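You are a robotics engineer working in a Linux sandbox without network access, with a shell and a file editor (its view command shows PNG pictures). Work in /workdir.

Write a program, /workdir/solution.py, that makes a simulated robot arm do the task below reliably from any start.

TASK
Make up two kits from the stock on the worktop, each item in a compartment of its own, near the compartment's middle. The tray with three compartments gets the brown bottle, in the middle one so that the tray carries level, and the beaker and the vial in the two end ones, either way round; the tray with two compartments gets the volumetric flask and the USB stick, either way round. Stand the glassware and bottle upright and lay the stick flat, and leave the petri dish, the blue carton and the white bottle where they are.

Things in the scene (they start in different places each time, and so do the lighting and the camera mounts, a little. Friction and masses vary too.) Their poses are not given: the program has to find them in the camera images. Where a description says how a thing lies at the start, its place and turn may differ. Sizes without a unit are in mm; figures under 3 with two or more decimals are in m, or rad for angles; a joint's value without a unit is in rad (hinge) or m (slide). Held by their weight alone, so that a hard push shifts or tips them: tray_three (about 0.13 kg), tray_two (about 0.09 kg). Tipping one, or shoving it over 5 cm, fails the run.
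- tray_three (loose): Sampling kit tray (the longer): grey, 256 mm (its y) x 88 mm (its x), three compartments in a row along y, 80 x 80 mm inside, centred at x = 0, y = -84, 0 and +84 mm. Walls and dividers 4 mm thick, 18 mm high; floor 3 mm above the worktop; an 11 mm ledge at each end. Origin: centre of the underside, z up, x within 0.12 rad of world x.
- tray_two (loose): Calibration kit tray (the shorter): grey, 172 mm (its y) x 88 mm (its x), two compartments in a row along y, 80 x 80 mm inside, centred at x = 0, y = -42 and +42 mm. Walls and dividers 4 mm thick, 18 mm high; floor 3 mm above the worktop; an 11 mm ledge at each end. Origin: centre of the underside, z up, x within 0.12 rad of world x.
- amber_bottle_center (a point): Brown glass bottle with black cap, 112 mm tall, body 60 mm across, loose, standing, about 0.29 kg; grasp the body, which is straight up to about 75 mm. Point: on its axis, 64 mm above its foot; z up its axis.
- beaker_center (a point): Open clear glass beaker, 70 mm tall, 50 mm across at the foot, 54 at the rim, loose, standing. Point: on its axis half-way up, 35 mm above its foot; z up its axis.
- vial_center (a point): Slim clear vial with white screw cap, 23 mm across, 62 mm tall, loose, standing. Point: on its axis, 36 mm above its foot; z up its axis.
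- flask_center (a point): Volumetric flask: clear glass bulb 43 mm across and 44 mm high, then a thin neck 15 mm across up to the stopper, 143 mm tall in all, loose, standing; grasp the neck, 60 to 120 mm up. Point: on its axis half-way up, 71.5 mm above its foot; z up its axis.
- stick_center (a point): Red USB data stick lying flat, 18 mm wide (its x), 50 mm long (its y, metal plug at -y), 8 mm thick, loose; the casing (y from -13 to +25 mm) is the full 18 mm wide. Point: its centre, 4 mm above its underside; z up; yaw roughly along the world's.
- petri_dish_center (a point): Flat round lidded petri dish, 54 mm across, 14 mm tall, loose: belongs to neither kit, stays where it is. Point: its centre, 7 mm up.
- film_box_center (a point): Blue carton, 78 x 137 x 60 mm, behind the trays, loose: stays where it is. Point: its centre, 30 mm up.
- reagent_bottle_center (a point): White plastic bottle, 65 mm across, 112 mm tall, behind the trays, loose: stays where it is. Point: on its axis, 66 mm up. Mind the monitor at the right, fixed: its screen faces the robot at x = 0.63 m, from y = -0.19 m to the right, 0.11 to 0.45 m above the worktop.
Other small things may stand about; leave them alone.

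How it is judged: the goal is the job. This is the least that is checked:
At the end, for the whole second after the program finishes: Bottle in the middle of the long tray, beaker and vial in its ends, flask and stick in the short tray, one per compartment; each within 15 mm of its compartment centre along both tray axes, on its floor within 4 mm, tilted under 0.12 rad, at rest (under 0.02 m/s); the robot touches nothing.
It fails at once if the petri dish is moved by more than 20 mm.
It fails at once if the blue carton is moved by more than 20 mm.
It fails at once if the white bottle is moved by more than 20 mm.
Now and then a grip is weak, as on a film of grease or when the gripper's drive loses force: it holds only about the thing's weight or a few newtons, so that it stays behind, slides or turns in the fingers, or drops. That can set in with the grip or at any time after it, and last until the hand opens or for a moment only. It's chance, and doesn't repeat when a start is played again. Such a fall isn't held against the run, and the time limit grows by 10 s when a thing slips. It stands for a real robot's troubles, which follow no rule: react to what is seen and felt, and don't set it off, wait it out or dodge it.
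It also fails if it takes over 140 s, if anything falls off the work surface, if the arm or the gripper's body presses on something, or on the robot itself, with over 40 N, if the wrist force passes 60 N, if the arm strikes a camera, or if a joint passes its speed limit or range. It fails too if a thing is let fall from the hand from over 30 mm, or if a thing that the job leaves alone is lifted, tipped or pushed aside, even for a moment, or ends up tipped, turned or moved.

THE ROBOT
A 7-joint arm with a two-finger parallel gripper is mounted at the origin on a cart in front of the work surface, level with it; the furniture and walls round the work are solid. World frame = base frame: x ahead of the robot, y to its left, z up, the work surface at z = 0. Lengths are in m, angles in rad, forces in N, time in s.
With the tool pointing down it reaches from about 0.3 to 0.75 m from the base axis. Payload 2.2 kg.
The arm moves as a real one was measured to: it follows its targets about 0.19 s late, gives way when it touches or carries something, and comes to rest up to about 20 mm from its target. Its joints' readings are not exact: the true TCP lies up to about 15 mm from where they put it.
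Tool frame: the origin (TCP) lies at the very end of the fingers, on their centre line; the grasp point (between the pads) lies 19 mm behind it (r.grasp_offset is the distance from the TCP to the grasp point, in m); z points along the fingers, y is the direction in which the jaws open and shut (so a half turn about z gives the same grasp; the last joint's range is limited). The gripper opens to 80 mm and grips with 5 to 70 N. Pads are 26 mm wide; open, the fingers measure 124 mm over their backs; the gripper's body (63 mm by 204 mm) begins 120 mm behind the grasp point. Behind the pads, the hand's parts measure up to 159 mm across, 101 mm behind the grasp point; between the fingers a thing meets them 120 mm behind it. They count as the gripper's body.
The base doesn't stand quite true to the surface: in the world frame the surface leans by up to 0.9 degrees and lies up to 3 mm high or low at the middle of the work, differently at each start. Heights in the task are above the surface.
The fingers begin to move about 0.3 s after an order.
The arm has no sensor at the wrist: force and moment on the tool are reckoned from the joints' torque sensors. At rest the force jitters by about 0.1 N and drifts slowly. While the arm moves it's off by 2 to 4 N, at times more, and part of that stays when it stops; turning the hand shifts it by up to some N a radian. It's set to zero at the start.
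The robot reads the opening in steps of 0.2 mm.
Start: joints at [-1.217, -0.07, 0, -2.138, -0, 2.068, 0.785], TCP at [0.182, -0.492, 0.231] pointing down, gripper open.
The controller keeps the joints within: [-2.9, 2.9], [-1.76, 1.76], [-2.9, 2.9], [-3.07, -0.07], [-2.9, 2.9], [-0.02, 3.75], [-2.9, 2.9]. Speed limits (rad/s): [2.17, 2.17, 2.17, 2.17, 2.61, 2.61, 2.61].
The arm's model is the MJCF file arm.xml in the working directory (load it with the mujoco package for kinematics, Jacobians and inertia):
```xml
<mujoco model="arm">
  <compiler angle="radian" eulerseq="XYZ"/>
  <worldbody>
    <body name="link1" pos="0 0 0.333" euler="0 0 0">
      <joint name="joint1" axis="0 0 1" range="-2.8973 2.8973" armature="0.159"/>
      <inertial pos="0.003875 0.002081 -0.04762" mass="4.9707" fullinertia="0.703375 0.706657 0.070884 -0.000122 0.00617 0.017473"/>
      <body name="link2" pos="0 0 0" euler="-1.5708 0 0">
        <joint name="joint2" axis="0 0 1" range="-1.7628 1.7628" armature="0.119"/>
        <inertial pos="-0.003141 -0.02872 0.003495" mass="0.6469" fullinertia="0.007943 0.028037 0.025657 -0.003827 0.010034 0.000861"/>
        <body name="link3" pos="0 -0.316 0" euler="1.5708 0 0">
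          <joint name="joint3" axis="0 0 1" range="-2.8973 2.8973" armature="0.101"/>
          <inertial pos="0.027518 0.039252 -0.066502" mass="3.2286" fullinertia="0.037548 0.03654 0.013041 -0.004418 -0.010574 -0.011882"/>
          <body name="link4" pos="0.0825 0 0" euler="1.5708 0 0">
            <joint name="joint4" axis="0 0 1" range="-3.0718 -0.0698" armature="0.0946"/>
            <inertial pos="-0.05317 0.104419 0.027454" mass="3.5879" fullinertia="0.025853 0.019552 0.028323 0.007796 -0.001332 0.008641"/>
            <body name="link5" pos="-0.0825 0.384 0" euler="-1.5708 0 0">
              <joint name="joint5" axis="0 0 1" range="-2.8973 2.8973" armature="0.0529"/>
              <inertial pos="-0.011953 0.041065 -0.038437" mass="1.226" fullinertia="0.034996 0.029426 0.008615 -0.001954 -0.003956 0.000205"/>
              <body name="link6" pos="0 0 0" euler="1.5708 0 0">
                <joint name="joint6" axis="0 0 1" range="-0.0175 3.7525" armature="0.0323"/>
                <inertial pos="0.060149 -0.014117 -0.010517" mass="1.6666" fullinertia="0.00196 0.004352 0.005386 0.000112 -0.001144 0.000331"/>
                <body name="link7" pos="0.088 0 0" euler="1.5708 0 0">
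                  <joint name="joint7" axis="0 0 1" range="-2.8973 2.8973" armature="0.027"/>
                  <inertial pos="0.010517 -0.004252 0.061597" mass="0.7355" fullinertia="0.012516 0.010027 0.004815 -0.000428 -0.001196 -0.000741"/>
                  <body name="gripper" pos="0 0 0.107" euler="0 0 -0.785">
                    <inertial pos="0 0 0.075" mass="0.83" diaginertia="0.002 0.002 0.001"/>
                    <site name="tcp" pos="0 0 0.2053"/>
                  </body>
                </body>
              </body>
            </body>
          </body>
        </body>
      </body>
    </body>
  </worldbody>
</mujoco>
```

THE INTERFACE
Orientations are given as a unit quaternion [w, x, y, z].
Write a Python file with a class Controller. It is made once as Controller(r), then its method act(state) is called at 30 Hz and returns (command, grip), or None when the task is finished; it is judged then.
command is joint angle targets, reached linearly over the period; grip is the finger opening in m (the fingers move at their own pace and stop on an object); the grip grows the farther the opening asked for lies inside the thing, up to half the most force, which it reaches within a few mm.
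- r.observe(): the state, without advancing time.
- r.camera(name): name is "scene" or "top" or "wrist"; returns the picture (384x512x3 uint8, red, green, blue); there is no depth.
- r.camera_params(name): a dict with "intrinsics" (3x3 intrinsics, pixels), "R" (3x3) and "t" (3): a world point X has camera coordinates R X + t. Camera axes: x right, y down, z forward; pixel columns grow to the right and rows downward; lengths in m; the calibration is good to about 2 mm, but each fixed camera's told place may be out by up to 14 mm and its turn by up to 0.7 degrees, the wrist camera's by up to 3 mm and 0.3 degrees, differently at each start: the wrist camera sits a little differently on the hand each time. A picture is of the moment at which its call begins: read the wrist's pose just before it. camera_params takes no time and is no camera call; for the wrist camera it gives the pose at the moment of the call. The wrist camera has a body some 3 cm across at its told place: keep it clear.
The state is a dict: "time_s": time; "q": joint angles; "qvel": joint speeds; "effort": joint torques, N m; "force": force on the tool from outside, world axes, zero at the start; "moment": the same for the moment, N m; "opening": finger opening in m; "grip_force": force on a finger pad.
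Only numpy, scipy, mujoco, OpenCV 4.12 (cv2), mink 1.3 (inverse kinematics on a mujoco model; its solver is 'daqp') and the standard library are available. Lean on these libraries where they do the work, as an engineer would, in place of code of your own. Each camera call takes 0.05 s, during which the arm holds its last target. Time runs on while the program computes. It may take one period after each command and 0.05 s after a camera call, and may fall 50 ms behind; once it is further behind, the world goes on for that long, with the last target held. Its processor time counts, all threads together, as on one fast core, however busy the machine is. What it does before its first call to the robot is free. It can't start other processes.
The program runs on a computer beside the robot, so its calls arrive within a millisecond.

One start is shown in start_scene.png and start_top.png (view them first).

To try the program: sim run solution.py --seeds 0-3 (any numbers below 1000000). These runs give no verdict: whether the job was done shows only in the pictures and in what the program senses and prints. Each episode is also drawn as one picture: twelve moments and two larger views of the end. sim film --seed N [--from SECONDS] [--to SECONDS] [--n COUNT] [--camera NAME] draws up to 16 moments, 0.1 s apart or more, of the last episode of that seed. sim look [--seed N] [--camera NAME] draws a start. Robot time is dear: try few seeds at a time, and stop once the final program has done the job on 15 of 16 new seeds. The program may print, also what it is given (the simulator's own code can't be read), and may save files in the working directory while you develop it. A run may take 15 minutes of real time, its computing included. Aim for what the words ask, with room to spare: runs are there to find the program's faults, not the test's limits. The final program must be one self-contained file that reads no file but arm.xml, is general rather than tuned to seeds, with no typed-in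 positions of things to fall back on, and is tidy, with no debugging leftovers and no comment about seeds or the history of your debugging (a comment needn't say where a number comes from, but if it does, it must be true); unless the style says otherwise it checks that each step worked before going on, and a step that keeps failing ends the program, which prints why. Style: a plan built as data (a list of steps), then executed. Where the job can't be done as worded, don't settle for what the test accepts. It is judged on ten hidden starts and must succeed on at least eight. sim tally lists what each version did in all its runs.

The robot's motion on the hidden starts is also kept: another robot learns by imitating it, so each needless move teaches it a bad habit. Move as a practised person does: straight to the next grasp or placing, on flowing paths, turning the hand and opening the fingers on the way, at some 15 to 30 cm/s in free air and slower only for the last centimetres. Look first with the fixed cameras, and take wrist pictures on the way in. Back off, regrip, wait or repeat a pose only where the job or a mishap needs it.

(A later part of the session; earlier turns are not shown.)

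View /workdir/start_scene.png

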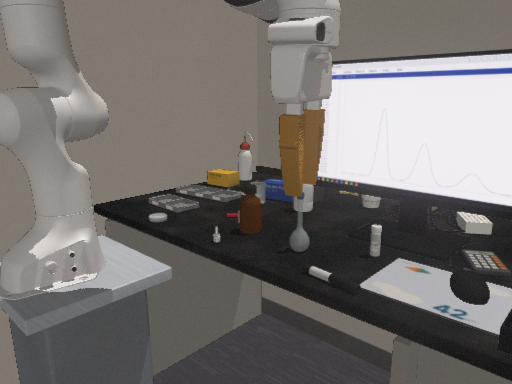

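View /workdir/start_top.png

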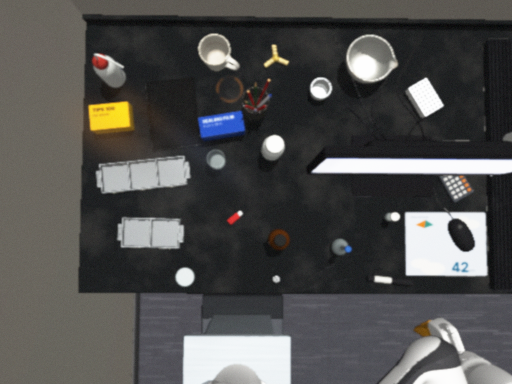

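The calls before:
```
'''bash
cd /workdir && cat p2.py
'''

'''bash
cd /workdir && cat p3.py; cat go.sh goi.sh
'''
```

```text


# ---------------------------------------------------------------- the hand's clearance

FULL_OPENING = 0.08
PAD_WIDTH, PAD_DEPTH = 0.026, 0.019
DOWN = np.diag([1.0, -1.0, -1.0])
# Low and high corners in the tool frame; a finger's y counts from its pad.
FINGER_BOXES = np.float32([[[-13, 0, -20], [13, 16, 0]],
                           [[-13, 0, -40], [13, 23, -20]],
                           [[-15, 0, -70], [15, 34, -40]],
                           [[-18, 0, -139], [18, 40, -70]]]) / 1e3
BODY_BOXES = np.float32([[[-32, -102, -210], [32, 102, -139]],      # gripper
                         [[30, -30, -210], [97, 30, -163]],         # camera
                         [[-50, -90, -400], [50, 90, -210]]]) / 1e3     # wrist


def hand_turn(yaw, lean=0.0):
    """The hand pointing down, its camera towards `yaw`, its fingertips swung that way by `lean`."""
    return turn(yaw * UP) @ DOWN @ turn([0, lean, 0])


def twist(p, yaw):
    """The yaw as seen from the arm's own heading, within the range that the last joint covers."""
    return np.pi / 4 + wrap(yaw - np.arctan2(p[..., 1], p[..., 0]) - np.pi / 4)


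def unwound(p, yaw):
    return np.arctan2(p[..., 1], p[..., 0]) + twist(p, yaw)


def finger_bodies(p, R, opening):
    return [((np.array(list(itertools.product(*box.T))) + [0, opening / 2, 0]) * [1, side, 1]) @ R.T + p
            for box in FINGER_BOXES for side in (1, -1)]


def fingertips(p, R, opening):
    """The wedge-shaped ends of the fingers, as a thing to be found in the wrist camera's picture."""
    y = 500 * opening
    wedge = np.vstack([grid((-13, 13), (y, y + 2), [0]), grid((-13, 13), (y, y + 20), [-40])])
    return Thing("fingertips", Shape([Part(wedge * [1, side, 1], AMBER) for side in (1, -1)], None, 0, 0), p, R)


def gaps(ps, Rs, opening, points, held=None):
    """Distance from the hand, and the thing held in its frame, at each pose to each point."""
    local = ((points - ps[:, None]) @ Rs).astype(np.float32)
    x, y, z = local[..., 0], np.abs(local[..., 1]), local[..., 2]
    squared = np.inf
    for boxes, across in ((FINGER_BOXES, y - np.float32(opening / 2)), (BODY_BOXES, y)):
        for low, high in boxes:
            squared = np.minimum(squared, sum((c - c.clip(a, b)) ** 2 for c, a, b in zip((x, across, z), low, high)))
    if held is not None:
        x, y, z = np.moveaxis((local - held.p) @ held.R, -1, 0)
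        squared = np.minimum(squared, np.maximum(np.hypot(x, y) - held.shape.radius, 0) ** 2
                             + (z - z.clip(0, held.shape.height)) ** 2)
    return np.sqrt(squared)


def skins(things):
    return np.vstack([MONITOR, BEYOND_REACH] + [t.world(t.shape.skin) for t in things])


# ---------------------------------------------------------------- the plan

KITS = {"bottle": ("long tray", (1,)), "beaker": ("long tray", (0, 2)), "vial": ("long tray", (0, 2)),
        "flask": ("short tray", (0, 1)), "stick": ("short tray", (0, 1))}
STICK_LENGTH = 0.05
CRAMPED, IMPOSSIBLE = 25.0, 100.0      # costs, which are roughly seconds
TWIST_RANGE = 2.65


@dataclass
class Step:
    action: str             # the Controller's method
    item: str = ""
    slot: int = None
    yaw: float = 0.0
    lean: float = 0.0
    spot: np.ndarray = None     # on the worktop

    def __str__(self):
        return f"{self.action} {self.item}".strip()


@dataclass
class Grasp:
    p: np.ndarray
    R: np.ndarray
    width: float
    low: bool       # the fingertips go right down to the surface

    @property
    def approach_opening(self):
        return min(self.width + (0.016 if self.low else 0.022), FULL_OPENING)

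    @property
    def closed_opening(self):
        """Under the full force the stick's narrow ends would dig into the pads."""
        return STICK_LENGTH - 0.007 if self.width == STICK_LENGTH else 0.0

    @property
    def release_opening(self):
        return self.width + (0.008 if self.low else 0.017)


def grasp_of(thing, yaw, lean):
    """How the hand takes the thing; the yaw is squared up with the way it lies."""
    width, hold = thing.shape.width, thing.world(thing.shape.hold)
    if thing.heading is not None:
        yaw = yaw + wrap(4 * (thing.heading - yaw)) / 4
        if thing.name == "stick" and abs(np.cos(yaw - thing.heading)) > 0.5:
            width, hold = STICK_LENGTH, thing.middle
    R = hand_turn(yaw, lean)
    room = (hold[2] - thing.footing[2] - PAD_WIDTH / 2 * abs(np.sin(lean))) / np.cos(lean)
    if room > PAD_DEPTH + 0.003:
        return Grasp(hold + PAD_DEPTH * R[:, 2], R, width, False)
    towards_low_corner = 0.012 * np.sin(lean) * np.array([np.cos(yaw), np.sin(yaw), 0])
    return Grasp(hold + room * R[:, 2] + towards_low_corner, R, width, True)


def centred(held):
    """A thing's pose in the tool frame once the closing pads have centred and aligned it."""
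    if held.name == "stick":
        return held.at(held.p * [1, 0, 1])
    R = Rotation.align_vectors(held.R[:, 2] * [1, 0, 1], held.R[:, 2])[0].as_matrix() @ held.R
    return held.at(held.world(held.shape.hold) * [1, 0, 1] - R @ held.shape.hold, R)


def slot_centre(things, item, slot):
    tray = things[KITS[item][0]]
    return tray.world([0, tray.shape.slots[slot], TRAY_FLOOR])


def clear_spots(obstacles, near, radius, room):
    """Spots on the worktop round a point that have the room, in easy reach and away from the monitor."""
    spots = np.append(near[:2], 0) + shifts_within(radius, 0.02)
    x, y = spots[:, :2].T
    spots = spots[(x > 0.34) & (np.hypot(x, y) < 0.6) & ((x < 0.49) | (y > -0.05))]
    return spots[np.linalg.norm(spots[:, None, :2] - obstacles[:, :2], axis=2).min(1) > room]


def free_spot(things, near, origin):
    """The clear spot that is nearest to a point; the place a thing came from is one."""
    best = min([origin, *clear_spots(skins(things.values()), near, 0.1, 0.065)],
               key=lambda spot: np.linalg.norm(spot[:2] - near[:2]))
    surface = min([origin] + [things[tray].p for tray in TRAYS], key=lambda p: np.linalg.norm(p - best))
    return np.append(best[:2], surface[2])


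class Station:
    """The alternative hand poses for one step, and what each costs in awkwardness and crowding."""

    def __init__(self, arm, steps, poses, opening, fixed, surcharge=0.0):
        self.steps, self.opening = steps, opening
        self.ps, self.Rs = map(np.array, zip(*poses))
        yaws = np.array([step.yaw for step in steps])
        self.yaws, twists = unwound(self.ps, yaws), twist(self.ps, yaws)
        reachable, self.forearms = np.abs(twists - np.pi / 4) < TWIST_RANGE, None
        if steps[0].lean:
            reachable, self.forearms = map(np.array, zip(*(arm.reach(*pose) for pose in poses)))
        # What does not give way counts extra; the lower copy of the monitor stands for the way down past it.
        solid = np.vstack([skins(t for t in fixed if t.name == "wall"), MONITOR - 0.15 * UP])
        self.base_cost = (surcharge + IMPOSSIBLE * ~reachable + 0.08 * twists ** 2
                          + self.crowding(skins(fixed)) + 2 * self.crowding(solid))
        self.neighbours = {}

    def crowding(self, points):
        points = points[np.linalg.norm(points[:, :2] - self.ps[0, :2], axis=1) < (0.5 if self.steps[0].lean else 0.16)]
        if not len(points):
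            return 0.0
        gap = gaps(self.ps, self.Rs, self.opening, points).min(1)
        if self.forearms is not None:
            gap = np.minimum(gap, np.linalg.norm(self.forearms[:, :, None] - points, axis=3).min((1, 2)) - 0.09)
        return 4 * np.clip(1 - gap / 0.03, 0, 1) ** 2 + 30 * np.clip(1 - gap / 0.007, 0, 1)

    def cost(self, others):
        for other in others:
            if other not in self.neighbours:
                self.neighbours[other] = self.crowding(other.world(other.shape.skin))
        return self.base_cost + sum(self.neighbours[other] for other in others)


def handlings(arm, things, item, fixed):
    """The ways to move an item, each a station to pick it and one per compartment to put it.

    A leaning hand, or the stick taken by its ends, is considered only if the plain way is cramped.
    """
    thing, (tray, slots) = things[item], KITS[item]
    any_yaw, quarters = np.arange(24) * np.pi / 12, np.arange(4) * np.pi / 2

    def handling(yaws, lean, surcharge=0.0):
        grasps = [grasp_of(thing, yaw, lean) for yaw in yaws]
        grasp = grasps[0]
        pick = Station(arm, [Step("pick", item, None, yaw, lean) for yaw in yaws], [(g.p, g.R) for g in grasps],
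                       grasp.approach_opening, fixed, surcharge + 4 * abs(lean))
        foot, axis = grasp.R.T @ (thing.p - grasp.p), grasp.R.T @ thing.R[:, 2]
        put_lean = round(np.arctan2(axis[0], -axis[2]), 2)
        put_yaws = things[tray].heading + quarters if item == "stick" else any_yaw[::2 if put_lean else 1]
        if grasp.width == STICK_LENGTH:
            put_yaws = put_yaws + np.pi / 4     # the fingers need the compartment's diagonal
        Rs = [hand_turn(yaw, put_lean) for yaw in put_yaws]
        return pick, {slot: Station(arm, [Step("place", item, slot, yaw, put_lean) for yaw in put_yaws],
                                    [(slot_centre(things, item, slot) - R @ foot, R) for R in Rs],
                                    grasp.release_opening, fixed) for slot in slots}

    if thing.toppled:       # taken leaning one way and put down leaning the other, it stands again
        return [handling([thing.heading + np.pi * (lean > 0)], lean) for lean in (-0.75, -0.55, 0.75, 0.95)]
    yaws = thing.heading + quarters[1::2] if item == "stick" else any_yaw
    ways = [handling(yaws, 0.0)]
    if max(least_cost(ways[0], [slot]) for slot in slots) > 5:
        if item == "stick":
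            ways += [handling(thing.heading + quarters[::2], lean, 2.0) for lean in (0.0, -0.2, 0.2, 0.4)]
        ways += [handling(yaws, lean) for lean in (-0.4, -0.2, 0.2, 0.4)]
    ranks = [np.argsort([least_cost(way, [slot]) for way in ways]) for slot in slots]
    return [ways[i] for i in np.unique(np.array(ranks)[:, :3])]


def least_cost(way, slots=None):
    pick, puts = way
    return pick.base_cost.min() + min(puts[slot].base_cost.min() for slot in slots or puts)


def turning_round(arm, things, item, cost_as_it_lies):
    """Steps that lay a toppled item down so that it is easier to stand up; none if that gains nothing."""
    thing, others = things[item], [t for t in things.values() if t.name != item]
    yaws = thing.heading + np.array([0, np.pi])
    grasps = [grasp_of(thing, yaw, 0.0) for yaw in yaws]
    pick = Station(arm, [Step("pick", item, yaw=yaw) for yaw in yaws], [(g.p, g.R) for g in grasps],
                   grasps[0].approach_opening, others)
    first = pick.steps[pick.base_cost.argmin()]
    spots = clear_spots(skins(others), thing.middle, 0.3, thing.shape.height / 2 + 0.04)
    spots = sorted(spots, key=lambda spot: abs(spot[1]) + np.linalg.norm(spot - thing.middle))
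    options = [(cost_as_it_lies, [])]
    for spot, heading in itertools.product(spots[:20:5], (-1.7, -1.0, 1.0, 1.7)):
        spot = spot + things[KITS[item][0]].p[2] * UP
        turned = thing.at(thing.p, turn((heading - thing.heading) * UP) @ thing.R)
        turned.p = turned.p + spot - turned.footing
        yaw = first.yaw + heading - thing.heading
        if abs(twist(spot, yaw) - np.pi / 4) < TWIST_RANGE:
            cost = min(map(least_cost, handlings(arm, {**things, item: turned}, item, others)))
            options.append((cost + pick.base_cost.min() + 8, [first, Step("lay", item, yaw=yaw, spot=spot)]))
            if cost < CRAMPED:
                break
    return min(options, key=lambda option: option[0])[1]


def extend(routes, station, others):
    """For each of the station's poses, the cheapest of the routes (cost, place, yaw, steps) led on to it."""
    costs, places, yaws, steps = zip(*routes)
    legs = np.array(places)[:, :2] - station.ps[0, :2]
    lengths = np.linalg.norm(legs, axis=1) + 1e-6
    if others:      # tall things near the line have to be climbed over
        offsets = np.array([other.p[:2] for other in others]) - station.ps[0, :2]
        nearest = np.clip(legs @ offsets.T / lengths[:, None] ** 2, 0, 1)[..., None] * legs[:, None]
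        in_way = np.linalg.norm(offsets - nearest, axis=2) < 0.06
        lengths = lengths + 1.5 * (in_way * [other.shape.height for other in others]).max(1)
    turning = np.abs(np.subtract.outer(yaws, station.yaws))
    total = (np.array(costs)[:, None] + np.maximum(lengths[:, None] / SPEED, turning / TURN_SPEED)
             + 0.3 * turning + station.cost(others))
    return [(total[i, j], station.ps[j], station.yaws[j], steps[i] + [station.steps[j]])
            for j, i in enumerate(total.argmin(0))]


def make_plan(arm, things, placed):
    """The list of steps for the items not yet placed, or for turning round one that lies awkwardly.

    Order, compartments and hand poses are chosen together, for short travel and room round the hand.
    """
    todo = [item for item in ITEMS if item not in placed]
    fixed = [t for t in things.values() if t.name not in todo]
    ways = {item: handlings(arm, things, item, fixed) for item in todo}
    stowed = {(item, slot): things[item].at(slot_centre(things, item, slot), np.eye(3))
              for item in todo for slot in KITS[item][1]}
    for item in todo:
        cost = min(map(least_cost, ways[item]))
        LOG("least", item, cost)
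        if things[item].toppled and cost > CRAMPED and (steps := turning_round(arm, things, item, cost)):
            return steps
        if cost > IMPOSSIBLE:
            raise StepFailed(item, "lies where the hand cannot get at it")
    p, R = arm.aim
    stages = {frozenset(placed.items()): [(0.0, p, unwound(p, yaw_of(R)), [])]}
    for _ in todo:
        following = {}
        for stage, routes in stages.items():
            done = dict(stage)
            taken = {(KITS[item][0], slot) for item, slot in stage}
            for item in (item for item in todo if item not in done):
                others = [stowed[o, done[o]] if o in done else things[o] for o in todo if o != item]
                for pick, puts in ways[item]:
                    holding = extend(routes, pick, others)
                    for slot, put in puts.items():
                        if (KITS[item][0], slot) not in taken:
                            following.setdefault(stage | {(item, slot)}, []).extend(extend(holding, put, others))
        stages = {stage: sorted(routes, key=lambda route: route[0])[:50] for stage, routes in following.items()}
    LOG("cost", min(route[0] for route in itertools.chain(*stages.values())))
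    return min(itertools.chain(*stages.values()), key=lambda route: route[0])[3] + [Step("withdraw")]


# ---------------------------------------------------------------- paths

SPEED, TURN_SPEED, CREEP = 0.28, 1.4, 0.03
ACCELERATION = 0.9
MARGIN = 0.025
CORNER = 0.025      # least height of an arch's rounded corner
DIRECT = -CORNER    # as a rise or fall: the arch need not go above that end at all


class Arch:
    """A path that rises, crosses and comes down again, with rounded corners and the turn made on the way.

    It bows towards the robot by `bow`; `window` is the part of the crossing in which the hand turns.
    """

    def __init__(self, start, goal, rise, fall, heights, bow=0.0, window=(0, 1)):
        (a, Ra), (b, Rb) = start, goal
        top_a, top_b = np.append(a[:2], heights[0]), np.append(b[:2], heights[1])
        span = max(np.linalg.norm(b[:2] - a[:2]), 1e-6)
        corner = (top_b - top_a) * min(0.5, 0.09 / span)
        u = np.linspace(0, 1, 14)[:, None]

        def bend(end, vertical, top, level):
            first = np.append(end[:2], max(end[2] + max(vertical, 0), top[2] - 0.07))
            return (1 - u) ** 2 * first + 2 * u * (1 - u) * top + u ** 2 * level

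        points = np.vstack([a, bend(a, rise, top_a, top_a + corner), np.linspace(top_a + corner, top_b - corner, 20),
                            bend(b, fall, top_b, top_b - corner)[::-1], b])
        across = np.linalg.norm(points[:, :2] - a[:2], axis=1) / span
        side = np.cross(b - a, UP) / span
        points -= np.outer(4 * bow * across * (1 - across), side * np.sign(side @ a))
        points[:, 2] += min(np.ptp(heights), span) * across * (1 - across)     # levels it out at the higher end
        arc = np.append(0, np.cumsum(np.linalg.norm(np.diff(points, axis=0), axis=1) + 1e-6))
        self.s = np.linspace(0, arc[-1], 161)
        self.ps = np.stack([np.interp(self.s, arc, c) for c in points.T], 1)
        crossing = (self.s - arc[1]) / (arc[-2] - arc[1])
        self.progress = smoothstep(crossing)
        self.turned = smoothstep((crossing - window[0]) / (window[1] - window[0]))
        self.Ra, self.yaw = Ra, unwound(b, yaw_of(Rb)) - unwound(a, yaw_of(Ra))
        self.tilt = rotvec(turn(-self.yaw * UP) @ Rb @ Ra.T)
        self.times = None

    def orientation(self, turned):
        return turn(np.multiply.outer(turned * self.yaw, UP)) @ turn(np.multiply.outer(turned, self.tilt)) @ self.Ra

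    def pace(self, creep, laden):
        """Times the path: brisk in free air, slower towards the end, creeping over the last `creep` metres."""
        ds, left = self.s[1], self.s[-1] - self.s
        curvature = np.linalg.norm(gaussian_filter1d(np.gradient(np.gradient(self.ps, ds, axis=0), ds, axis=0),
                                                     3, axis=0), axis=1)
        turning = np.gradient(self.turned, ds) * (abs(self.yaw) + 2.5 * np.linalg.norm(self.tilt))
        v = np.minimum.reduce([np.sqrt(1.5 * ACCELERATION / (curvature + 1e-6)), TURN_SPEED / (turning + 1e-6),
                               np.minimum(CREEP + 4.0 * np.maximum(left - creep, 0), SPEED)])
        if laden:
            v = np.minimum(v, 0.05 + 5.0 * self.s)
        v[0] = v[-1] = 0.0
        v = np.sqrt((v ** 2 + 2 * ACCELERATION * np.abs(self.s[:, None] - self.s)).min(1))
        self.times = np.append(0, np.cumsum(2 * ds / (v[1:] + v[:-1])))

    def at(self, t):
        """Place, orientation, share of the crossing done, and distance left."""
        *p, turned, progress, s = (np.interp(t, self.times, c) for c in (*self.ps.T, self.turned, self.progress, self.s))
        return np.array(p), self.orientation(turned), progress, self.s[-1] - s


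def shortest_arch(start, goal, rise, fall, openings, obstacles, held, margin):
    """The shortest arch, over or round the obstacle points, that keeps the margin as far as its ends allow."""
    ends = np.array([start[0], goal[0]])
    points = obstacles[((obstacles > ends.min(0) - 0.22) & (obstacles < ends.max(0) + 0.22))[:, :2].all(1)]
    lowest = ends[:, 2] + [rise + CORNER, fall + CORNER]
    end_gaps = [gaps(p + np.outer([0, 0.02, 0.05, 0.1], UP), R, opening, points, held).min(initial=1)
                for (p, R), opening in zip((start, goal), openings)]

    def shortfall(arch):
        crossing = np.flatnonzero((arch.progress > 0) & (arch.progress < 1))[::4]
        ps = arch.ps[crossing]
        opening = np.interp(arch.progress[crossing], [0, 0.2, 0.7, 0.9], [openings[0], *[max(openings)] * 2, openings[1]])
        gap = gaps(ps, arch.orientation(arch.turned[crossing]), opening[:, None], points, held).min(1, initial=1)
        allowed = (end_gaps + 0.25 * np.linalg.norm(ps[:, None, :2] - ends[:, :2], axis=2)).min(1)
        return (np.minimum(allowed, margin) - gap - 0.003).max(initial=0.0)

    def lowered(bow, window):
        """The lowest arch of this kind, and its length with a penalty if it is tight."""
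        def arch(heights):
            return Arch(start, goal, rise, fall, heights, bow, window)

        tried = []
        for level in np.arange(lowest.min(), max(lowest.max(), 0.27) + 0.01, 0.025):
            heights = np.maximum(lowest, level)
            tried.append((shortfall(arch(heights)), level, heights))
            if not tried[-1][0]:
                break
        tight, _, heights = min(tried, key=lambda t: 20 * t[0] + t[1])
        for lower in 0.025 * np.eye(2):
            while (heights - lower >= lowest - 1e-6).all() and shortfall(arch(heights - lower)) <= tight:
                heights = heights - lower
        return arch(heights).s[-1] + 40 * tight + 0.5 * abs(bow) + 0.1 * (1 - np.ptp(window)), arch(heights)

    cost, best = lowered(0.0, (0, 1))
    direct = Arch(start, goal, rise, fall, lowest).s[-1]
    span, distance = np.linalg.norm(np.diff(ends[:, :2], axis=0)), np.linalg.norm(ends[:, :2].mean(0))
    to_monitor = np.linalg.norm(ends[:, None] - MONITOR, axis=2).min(1)
    away = (0.35, 1) if to_monitor[0] < to_monitor[1] else (0, 0.65)
    for bow, window in ((0.03, (0, 1)), (-0.03, (0, 1)), (0.06, (0, 1)), (-0.06, (0, 1)), (0.0, away), (0.06, away)):
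        if cost > direct + 0.06 and (bow == 0 or 0.33 < distance - bow < 0.62 and span > 3 * abs(bow)):
            cost, best = min((cost, best), lowered(bow, window), key=lambda option: option[0])
    return best


# ---------------------------------------------------------------- the arm

PERIOD = 1 / 30
# What the joint readings lack, as fitted to wrist pictures of things seen from many poses.
JOINT_OFFSETS = np.array([0.0, -0.007, 0.003, -0.008, 0.022, -0.015, -0.005])
# The arm's servo, as fitted to a recording of its motion: a delay, springs and dampers at the
# joints and at the flange, dry friction, and some weight that it does not make up for.
DELAY = 0.07
JOINT_SPRING, FLANGE_SPRING = np.diag([38, 33, 48, 25, 32, 24, 9.3]), np.diag([410] * 3 + [15] * 3)
JOINT_DAMPER, FLANGE_DAMPER = np.diag([4.7, 7.5, 5.5, 6.1, 3.1, 2.15, 1.2]), np.diag([37] * 3 + [1.9] * 3)
FRICTION = np.array([0.78, 1.03, 0.73, 0.82, 0.78, 0.63, 0.36])
SAG_WEIGHT = 4.5
PREVIEW = 0.07      # the wanted motion is differentiated over this much time either way
LAG = DELAY + PREVIEW


class Arm:
    """Turns hand poses into the joint targets that make the soft arm follow them."""

    def __init__(self, state):
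        self.model = mujoco.MjModel.from_xml_path("arm.xml")
        self.data = mujoco.MjData(self.model)
        self.configuration = mink.Configuration(self.model)
        self.hand = mink.FrameTask("tcp", "site", position_cost=1.0, orientation_cost=0.5)
        self.elbow = mink.PostureTask(self.model, cost=[0, 0, 0.3, 0, 0, 0, 0])
        self.elbow.set_target(np.zeros(7))
        self.limits = [mink.ConfigurationLimit(self.model, min_distance_from_limits=0.06)]
        self.aim = self.pose(state["q"] + JOINT_OFFSETS)
        self.history = deque([(state["time_s"], state["q"] + JOINT_OFFSETS)], maxlen=15)
        self.trim = np.zeros(7)
        self.load = 0.0

    def pose(self, q):
        self.data.qpos[:] = q
        mujoco.mj_kinematics(self.model, self.data)
        site = self.data.site("tcp")
        return site.xpos.copy(), site.xmat.reshape(3, 3).copy()

    def solve(self, q, p, R, rounds=2):
        self.configuration.update(q)
        self.hand.set_target(mink.SE3.from_rotation_and_translation(mink.SO3.from_matrix(R), p))
        for _ in range(rounds):
            step = mink.solve_ik(self.configuration, [self.hand, self.elbow], 1.0, "daqp",
                                 damping=1e-4, limits=self.limits)
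            self.configuration.integrate_inplace(step, 1.0)
        return self.configuration.q

    def reach(self, p, R):
        """Whether the arm takes the pose well within its joints' ranges, and points along its forearm there."""
        q = np.array([np.arctan2(p[1], p[0]), 0.3, 0, -2.2, 0, 2.4, np.pi / 4 - twist(p, yaw_of(R))]).clip(-2.7, 2.7)
        upright = hand_turn(yaw_of(R))
        for share in (0.0, 0.35, 0.7, 1.0):
            q = self.solve(q, p, turn(share * rotvec(R @ upright.T)) @ upright)
        reached, turned = self.pose(q)
        good = (np.linalg.norm(reached - p) < 0.002 and np.linalg.norm(rotvec(turned @ R.T)) < 0.01
                and q[3] > -2.95 and abs(q[4]) < 1.8 and q[5] < 3.0 and abs(q[6]) < 2.7)
        return good, np.linspace(self.data.body("link5").xpos, self.data.body("link4").xpos, 5)

    def stop_at(self, p, R):
        """Drops the motion under way and aims to rest at the pose."""
        time, q = self.history[-1]
        self.history = deque([(time, self.solve(q, p, R))], maxlen=self.history.maxlen)
        self.aim = p, R

    def wanted(self, t):
        times, qs = zip(*self.history)
        return np.array([np.interp(t, times, q) for q in np.transpose(qs)]).T

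    def stretch(self, q, speed, acceleration):
        """How far ahead of q the targets must lie for the servo to drive this motion."""
        self.data.qpos[:], self.data.qvel[:] = q, 0.0
        mujoco.mj_forward(self.model, self.data)
        J, inertial = np.zeros((6, 7)), np.zeros(7)
        mujoco.mj_jacBody(self.model, self.data, J[:3], J[3:], self.model.body("gripper").id)
        mujoco.mj_mulM(self.model, self.data, inertial, acceleration)
        torque = (inertial + (JOINT_DAMPER + J.T @ FLANGE_DAMPER @ J) @ speed
                  + 0.9 * FRICTION * np.tanh(speed / 0.015) + J[2] * (SAG_WEIGHT + self.load))
        return np.linalg.solve(JOINT_SPRING + J.T @ FLANGE_SPRING @ J, torque)

    def command(self, state, p, R, due, feedback):
        """Joint targets for the pose that is due at the given time."""
        last_time, last_q = self.history[-1]
        dt = max(due - last_time, PERIOD / 2)
        step = self.solve(last_q, p, R) - last_q
        self.history.append((last_time + dt, last_q + step / max(1.0, np.abs(step).max() / (1.8 * dt))))
        self.aim = p, R
        before, q, after = self.wanted(last_time + dt - PREVIEW * np.array([2, 1, 0]))
        error = feedback * (self.wanted(state["time_s"] - LAG) - state["q"] - JOINT_OFFSETS)
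        self.trim = np.clip(self.trim + 3.0 * min(dt, 0.06) * error, -0.04, 0.04)
        target = q + self.trim + 0.4 * error + self.stretch(
            q, (after - before) / (2 * PREVIEW), (after - 2 * q + before) / PREVIEW ** 2)
        return np.clip(target - JOINT_OFFSETS, *(self.model.jnt_range + [0.02, -0.02]).T)
```

```text


# ---------------------------------------------------------------- execution

CAMERA_TIME = 0.05
PICTURE_INTERVAL = 0.3
PRESS = 0.018           # how far past the expected surface the hand may feel for it
OFF_CENTRE = 0.011      # an item farther than this from its compartment's middle is placed again
FIRM, LOOSE = 10.0, 6.0     # pad forces
BOTTLE_WEIGHT = 2.8
ATTEMPTS = 5


@dataclass
class Placing:
    """An item just put into its compartment, until a wrist picture confirms it."""
    felt: bool          # it was firmly held and landed at the floor's height
    misses: int = 0     # pictures that did not show it


class Controller:
    def __init__(self, r):
        cv2.setNumThreads(1)
        self.r = r
        self.state = self.arm = None
        self.grip = FULL_OPENING
        self.mount_error = np.zeros(3)
        self.registered = False
        self.things = {}
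        self.sighted = set()    # what the wrist camera has found during the present move
        self.placed = {}        # item: compartment
        self.unchecked = {}     # item: Placing
        self.held = None        # the thing in the hand, posed in the tool frame
        self.grasp = self.origin = None
        self.gripped = None     # the opening on the held thing, while the grip counts as firm
        self.program = self.run()

    def act(self, state):
        self.state = state
        return next(self.program, None)

    def run(self):
        try:
            self.things = survey(self.picture("top"))
            self.arm = Arm(self.state)
            self.calibrate()
            for _ in range(ATTEMPTS):
                yield from self.execute(make_plan(self.arm, self.things, self.placed))
                if len(self.placed) == len(ITEMS):
                    print("Both kits are made up.")
                    return
            print("Giving up: turning a toppled item round does not bring it within the hand's reach.")
        except StepFailed as failure:
            print(f"Giving up: {failure}.")

    def execute(self, plan):
        """Works through the steps. A slipping thing is gripped afresh; a lost one is sought and the rest replanned."""
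        failures = Counter()
        while plan:
            step = plan.pop(0)
            LOG("step", str(step), step.slot, step.yaw, step.lean)
            try:
                yield from getattr(self, step.action)(step)
            except StepFailed as failure:
                print(f"During '{step}': {failure}.")
                failures[failure.name] += 1
                if failures[failure.name] == ATTEMPTS or self.held or failure.name not in ITEMS:
                    raise
                if isinstance(failure, Slipping):
                    plan[:0] = [Step("regrip", step.item), step]
                else:
                    yield from self.find_again(failure.name)
                    plan = make_plan(self.arm, self.things, self.placed)

    # ---- the steps

    def pick(self, step):
        thing = self.things[step.item]
        above = thing.world(thing.shape.skin)[:, 2].max() - grasp_of(thing, step.yaw, step.lean).p[2]
        yield from self.take(step.item, step.yaw, step.lean, self.way_out(), max(above + 0.005, 0.03))

    def regrip(self, step):
        """Takes the thing that has just been set down between the fingers."""
        thing = self.things[step.item]
        if thing.R[2, 2] > 0.95:
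            self.things[step.item] = thing.at(thing.footing, turn(yaw_of(thing.R) * UP))
        yield from self.hold(0.1)
        self.sighted.clear()
        self.look()
        if step.item not in self.sighted or thing.R[2, 2] <= 0.95:
            raise StepFailed(step.item, "does not stand between the fingers")
        R = self.arm.aim[1]
        yield from self.take(step.item, yaw_of(R), np.arcsin(R[2, 0]), DIRECT, DIRECT)

    def place(self, step):
        def compartment():
            return slot_centre(self.things, step.item, step.slot)

        R = hand_turn(step.yaw, step.lean)
        try:
            felt = yield from self.put_down(compartment, R, 0.02, 0.025, PRESS)
        except Slipping as slip:
            self.look()
            here = self.held.carried(*self.arm.aim).middle[:2]
            spot = free_spot(self.things, here, self.origin)
            to_spot = np.linalg.norm(spot[:2] - here)
            slid = max(self.held.world(self.held.shape.hold)[2] + PAD_DEPTH * (not self.grasp.low), 0.0)
            if np.linalg.norm(compartment()[:2] - here) > to_spot + 0.12:
                yield from self.put_down(lambda: spot, self.arm.aim[1], DIRECT, DIRECT if to_spot < 0.02 else 0.0,
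                                         0.008 + slid)
                raise
            print(f"During '{step}': {slip}; its compartment is the nearest place to put it.")
            yield from self.put_down(compartment, R, DIRECT, 0.02, 0.008 + slid)
            felt = False
        self.placed[step.item], self.unchecked[step.item] = step.slot, Placing(felt)

    def lay(self, step):
        try:
            yield from self.put_down(lambda: step.spot, hand_turn(step.yaw), 0.02, 0.01, PRESS)
        except Slipping:
            yield from self.put_down(lambda: step.spot, hand_turn(step.yaw), DIRECT, 0.01, PRESS)

    def withdraw(self, step):
        p, R = self.arm.aim
        rise = self.way_out()
        yield from self.travel(lambda: (p + (rise + 0.06) * UP, R), rise, DIRECT)
        yield from self.hold(LAG)
        for _ in range(2):
            if self.unchecked:
                self.look()
        self.settle_checks()

    # ---- parts of steps

    def take(self, item, yaw, lean, rise, fall):
        """Goes to the item and closes on it until the grip is firm."""
        def goal():
            self.grasp = grasp_of(self.things[item], yaw, lean)
            return self.grasp.p, self.grasp.R

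        goal()
        touched = yield from self.travel(goal, rise, fall, self.grasp.approach_opening, PRESS * self.grasp.low,
                                         item if fall > 0 else None)
        if touched:
            self.ease(0.0005)
            if self.hand[0][2] > self.grasp.p[2] + 0.01:
                raise StepFailed(item, "is not reached: the fingers met something above it")
        self.settle_checks()
        for _ in range(2):
            self.grip = self.grasp.closed_opening
            yield from self.hold(0.15, feedback=not touched)
            self.look()     # a last, close view while the fingers get going
            yield from self.hold(0.9, lambda: self.state["grip_force"] > FIRM, feedback=not touched)
            LOG("grasp", (self.hand[0] - self.grasp.p) * 1e3, self.state["opening"] * 1e3, self.state["grip_force"])
            caught = abs(self.state["opening"] - self.grasp.width) < 0.008
            if caught and self.state["grip_force"] > FIRM:
                thing, (p, R) = self.things.pop(item), self.hand
                self.held, self.origin = centred(thing.at(R.T @ (thing.p - p), R.T @ thing.R)), thing.footing
                self.gripped = self.state["opening"]
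                self.arm.load = BOTTLE_WEIGHT if item == "bottle" else 0.0
                return
            yield from self.open_fingers(self.grasp.approach_opening)
            if not caught:
                break
        raise StepFailed(item, "is not gripped firmly")

    def put_down(self, spot, R, rise, fall, press):
        """Carries the held thing to spot() and lets go; says whether it was felt to land at the right height."""
        axis = R @ self.held.R[:, 2]
        if self.held.name != "stick" and axis[2] > 0.85:
            R = Rotation.align_vectors(UP, axis)[0].as_matrix() @ R
        footing = self.held.carried(np.zeros(3), R).footing
        touched = yield from self.travel(lambda: (spot() - footing, R), rise, fall, press=press)
        early = self.hand[0][2] + footing[2] - spot()[2]
        if early > 0.012:       # a touch this high may be a jolt: it has to hold good at a creep
            self.ease(0.002)
            yield from self.hold(0.2)
            touched = yield from self.travel(lambda: (spot() - footing + early * UP, R), DIRECT, DIRECT,
                                             press=early + press)
        landed = touched and abs(self.hand[0][2] + footing[2] - spot()[2]) < 0.009
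        self.ease()
        thing = self.let_go()
        if not landed:
            thing.p[2] += spot()[2] - thing.footing[2]
        yield from self.open_fingers(self.grasp.release_opening)
        return landed

    def let_go(self):
        thing = self.things[self.held.name] = self.held.carried(*self.hand)
        self.held, self.gripped, self.arm.load = None, None, 0.0
        return thing

    def open_fingers(self, opening):
        self.grip = opening
        enough = min(opening, self.grasp.width + 0.002) - 0.001
        yield from self.hold(1.2, lambda: self.state["opening"] > enough and self.state["grip_force"] < 5)

    def way_out(self):
        """How far the fingers must rise to be free of what stands between them."""
        p = self.arm.aim[0]
        points = skins(self.things.values())
        return (points[np.linalg.norm(points[:, :2] - p[:2], axis=1) < 0.045, 2] - p[2]).max(initial=0.0)

    def find_again(self, item):
        """Looks from above for an item that is not where it should be."""
        put_in = self.placed.pop(item, None)
        self.unchecked.pop(item, None)
        last = self.things[item]
        surface = np.mean([self.things[tray].p[2] for tray in TRAYS])
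        last.p = last.p + (surface - last.footing[2]) * UP
        rise = self.way_out()
        del self.things[item]
        for offset in ((0, 0), (0, 0.18), (0, -0.18), (0.16, 0)):
            centre = np.append(last.middle[:2] + offset, surface)
            p = np.array([np.clip(centre[0], 0.34, 0.48 if centre[1] < -0.05 else 0.6),
                          np.clip(centre[1], -0.5, self.things["wall"].p[1] - 0.15), 0.2])
            R = hand_turn(yaw_of(self.arm.aim[1]))
            yield from self.travel(lambda: (p, R), rise, DIRECT, FULL_OPENING)
            yield from self.hold(0.3)
            view = self.picture("wrist")
            known = bodies_of(t for t in self.things.values() if t.name not in TRAYS)
            view.image[view.cover(known + finger_bodies(*self.hand, self.state["opening"]), 3) > 0] = np.nan
            found, rise = search(view, item, centre), 0.0
            if not found and put_in is not None and item in CLEAR_GLASS:
                print(f"The {item} does not show against its tray, nor anywhere round it: taking it to stand there.")
                found = last
            if found:
                break
        else:
            raise StepFailed(item, "is nowhere to be seen")
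        self.things[item] = found
        for slot in KITS[item][1]:
            if self.sits_in(found, slot):
                self.placed[item] = slot

    def sits_in(self, thing, slot):
        offset = self.things[KITS[thing.name][0]].R.T @ (thing.p - slot_centre(self.things, thing.name, slot))
        LOG("sits", thing.name, slot, offset * 1e3)
        return not thing.toppled and np.abs(offset[:2]).max() < OFF_CENTRE

    # ---- sensing

    @property
    def now(self):
        return self.state["time_s"]

    @property
    def hand(self):
        return self.arm.pose(self.state["q"] + JOINT_OFFSETS)

    def picture(self, camera):
        self.state = self.r.observe()
        view = View(self.r.camera_params(camera), self.r.camera(camera))
        if camera == "wrist":
            (told_p, told_R), (p, R) = self.arm.pose(self.state["q"]), self.hand
            axes = view.R @ told_R @ R.T
            view.R, view.t = axes, view.t + view.R @ told_p - axes @ p + self.mount_error
        return view

    def calibrate(self):
        """Corrects the wrist camera's told place by where it sees the fingertips."""
        view = self.picture("wrist")
        tips = fingertips(*self.hand, self.state["opening"])
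        hidden = view.cover([wedge[4:] for wedge in bodies_of([tips])], 12)
        shifts = shifts_within(0.006, 0.001)
        shift = shifts[match(view, outline(view, tips, hidden), shifts).argmax()]
        seen, quality = fit(view, tips, spread(0.003, 0.002), shift, hidden, (3, 2, 2))
        LOG("calib", quality, view.R @ (seen.p - tips.p) * 1e3, draw=(view, seen, hidden))
        if quality > 0.6:
            self.mount_error = view.R @ (seen.p - tips.p)

    def look(self):
        """Takes a wrist picture: refines the poses of what it shows, checks what is held or was just put down."""
        view = self.picture("wrist")
        p, R = self.hand
        fingers = finger_bodies(p, R, self.state["opening"])
        held = [self.held.carried(p, R)] if self.held else []
        if not self.registered:
            self.register(view, view.cover(fingers, 6))
        for name in TRAYS + ITEMS if self.registered else ():
            if name in self.things and (name not in self.placed or name in self.unchecked):
                self.track(view, self.things[name], fingers + bodies_of(held))
        if held and (moved := moved_in_hand(view, held[0], R, view.cover(fingers, 1))):
            self.held = moved.at(R.T @ (moved.p - p), R.T @ moved.R)
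            if self.gripped is not None:
                self.gripped = None
                raise Slipping(moved.name, "has moved in the fingers")

    def register(self, view, hidden):
        """Shifts the whole layout from where the top camera put it to where the wrist camera sees it."""
        edges = [outline(view, thing, hidden, 40) for thing in self.things.values() if thing.name in ITEMS + TRAYS]
        edges = [edge for edge in edges if edge.share > 0.8]
        if edges:
            shifts = shifts_within(0.048, 0.003)
            scores = np.mean([match(view, edge, shifts, 3.0) for edge in edges], 0)
            LOG("register", len(edges), scores.max(), shifts[scores.argmax()])
            if scores.max() > 0.45:
                for thing in self.things.values():
                    thing.p = thing.p + shifts[scores.argmax()]
                self.registered = True

    def track(self, view, thing, in_hand):
        name, distance = thing.name, np.linalg.norm(thing.p - view.eye) + thing.shape.radius
        nearer = [t for t in self.things.values()
                  if t is not thing and t.shape.height > 0.03 and np.linalg.norm(t.p - view.eye) < distance]
        hidden = view.cover(in_hand + bodies_of(nearer), 4)
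        at_hand = name in self.unchecked or np.linalg.norm(thing.world(thing.shape.hold) - self.hand[0]) < 0.045
        share = outline(view, thing, hidden, 40).share
        if share < (0.3 if name in TRAYS or at_hand else 0.55):
            return
        turns = thing.heading is not None
        if thing.seen_from is None:
            cov, radius = spread(0.01, 0.008, 0.1 if turns else 1e-4), 0.008 if at_hand else 0.018
        else:
            drift = 0.0006 + 0.025 * np.linalg.norm(view.eye - thing.seen_from)
            cov, radius = thing.cov + spread(2 * drift, share * drift, 0.02 if turns else 1e-4), 0.012
        seen, quality = locate(view, thing, cov, radius, 0.012, hidden)
        LOG("chk" if name in self.unchecked else "fit", name, quality, seen.p * 1e3, yaw_of(seen.R), draw=(view, seen, hidden))
        if name in self.unchecked:
            self.check_placing(seen, quality)
        elif quality > 0.6:
            seen.seen_from = view.eye
            self.things[name] = seen
            self.sighted.add(name)

    def check_placing(self, seen, quality):
        if quality > 0.5 and self.sits_in(seen, self.placed[seen.name]):
            del self.unchecked[seen.name]
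        elif quality > 0.7:
            raise StepFailed(seen.name, "is off its compartment's middle")
        else:
            self.unchecked[seen.name].misses += 1
            if self.unchecked[seen.name].misses == 3:
                self.settle_checks()

    def settle_checks(self):
        """Judges a placing that no picture has confirmed. Clear glass may not show against the tray: then touch decides."""
        while self.unchecked:
            item, placing = self.unchecked.popitem()
            if item not in CLEAR_GLASS or not placing.felt:
                raise StepFailed(item, "is not seen to sit in its compartment")

    def feel_grip(self):
        opening, name = self.state["opening"], self.held.name
        if opening < 0.005:
            self.let_go()
            raise StepFailed(name, "has slipped out of the fingers")
        if self.gripped is not None and (opening < self.gripped - 0.006 or self.state["grip_force"] < 6):
            self.gripped = None
            raise Slipping(name, "is held only loosely")

    # ---- moving

    def order(self, p, R, lead=0.0, feedback=True):
        return self.arm.command(self.state, p, R, self.now + PERIOD + lead, feedback), self.grip

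    def hold(self, seconds, until=lambda: False, feedback=False):
        end = self.now + seconds
        while self.now < end and not until():
            yield self.order(*self.arm.aim, feedback=feedback)

    def ease(self, lift=0.0):
        """Stops pressing down after a touch."""
        p, R = self.arm.aim
        self.arm.stop_at(np.append(p[:2], self.hand[0][2] + lift), R)

    def travel(self, goal, rise, fall, opening=None, press=0.0, target=None):
        """Moves in an arch to goal(), which is asked anew as wrist pictures come in.

        The first `rise` and the last `fall` metres are vertical, and the fingers take the `opening` on
        the way. With `press` the hand creeps up to that far below the goal. The `target` must have been
        sighted before the hand comes down on it. The result says whether the descent met something.
        """
        planned_p, planned_R = goal()
        present = max(self.grip, self.state["opening"])
        arch = shortest_arch(self.arm.aim, (planned_p - press * UP, planned_R), rise, fall + press,
                             (present, opening or present), skins(self.things.values()),
                             self.held, MARGIN if self.registered else 2 * MARGIN)
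        arch.pace(press + 0.005 if press else 0.0, self.held is not None)
        self.state = self.r.observe()
        self.sighted.clear()
        LOG("arch", arch.s[-1], arch.times[-1], arch.ps[:, 2].max())
        correction = np.zeros((2, 6))       # the goal's change, through two smoothing stages
        forces = deque([self.state["force"]] * 6, maxlen=21)
        clock, last_tick, next_picture = 0.0, self.now, 0.35 if self.held else 0.45

        def order(lead=0.0):
            p, R = arch.at(clock + PERIOD + lead)[:2]
            return self.order(p + correction[1, :3], turn(correction[1, 3:]) @ R, lead)

        try:
            while clock < arch.times[-1] + (LAG if press else 0.0):
                dt, last_tick = min(self.now - last_tick, 0.1), self.now
                clock += dt
                progress, left = arch.at(clock)[2:]
                goal_p, goal_R = goal()
                change = progress * np.append(goal_p - planned_p, rotvec(goal_R @ planned_R.T))
                correction += min(12 * dt, 0.8) * (np.array([change, correction[0]]) - correction)
                if opening and progress > 0:
                    self.grip = opening
                if self.held:
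                    self.feel_grip()
                forces.append(self.state["force"])
                push = forces[-1] - np.median(forces, 0)
                held_back = self.hand[0][2] - self.arm.pose(self.arm.wanted(self.now - LAG))[0][2]
                feeling = press and left < press + 0.003
                resistance = push[2] + 1500 * min(held_back, 0.003)
                if (feeling or progress == 1 or press and rise == DIRECT) and resistance > (5.5 if feeling else 10.0):
                    LOG("touch", (self.hand[0] - goal_p) * 1e3, resistance)
                    return True
                if np.linalg.norm(push) > 25:
                    raise StepFailed(target or "hand", "cannot be reached" if target else "has struck something")
                if next_picture > clock or left < press + 0.008:
                    yield order()
                    continue
                yield order(CAMERA_TIME / 2)
                self.look()
                self.state = self.r.observe()
                next_picture = clock + PICTURE_INTERVAL
                if target and progress == 1 and target not in self.sighted:
                    raise StepFailed(target, "is not where it was expected")
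        except StepFailed:
            self.state = self.r.observe()
            for rate in np.linspace(1, 0, 6):
                clock += rate * PERIOD
                yield order()
            raise
        return False
cat p1.py p2.py p3.py dev.py > trial.py
sim run trial.py --seeds $1 | tee out.txt
awk '/^seed [0-9]+:/{s=$2; sub(":","",s)} /d\/run_/{system("mv "$1" d/seed"s".pk")}' out.txt
cat p1.py p2.py p3.py dev.py > inject.py; python -c "import sys;print(open('inj.py').read()%sys.argv[1])" "$2" >> inject.py
sim run inject.py --seeds $1 | tee out.txt
awk '/^seed [0-9]+:/{s=$2; sub(":","",s)} /d\/run_/{system("mv "$1" d/seed"s".pk")}' out.txt
```

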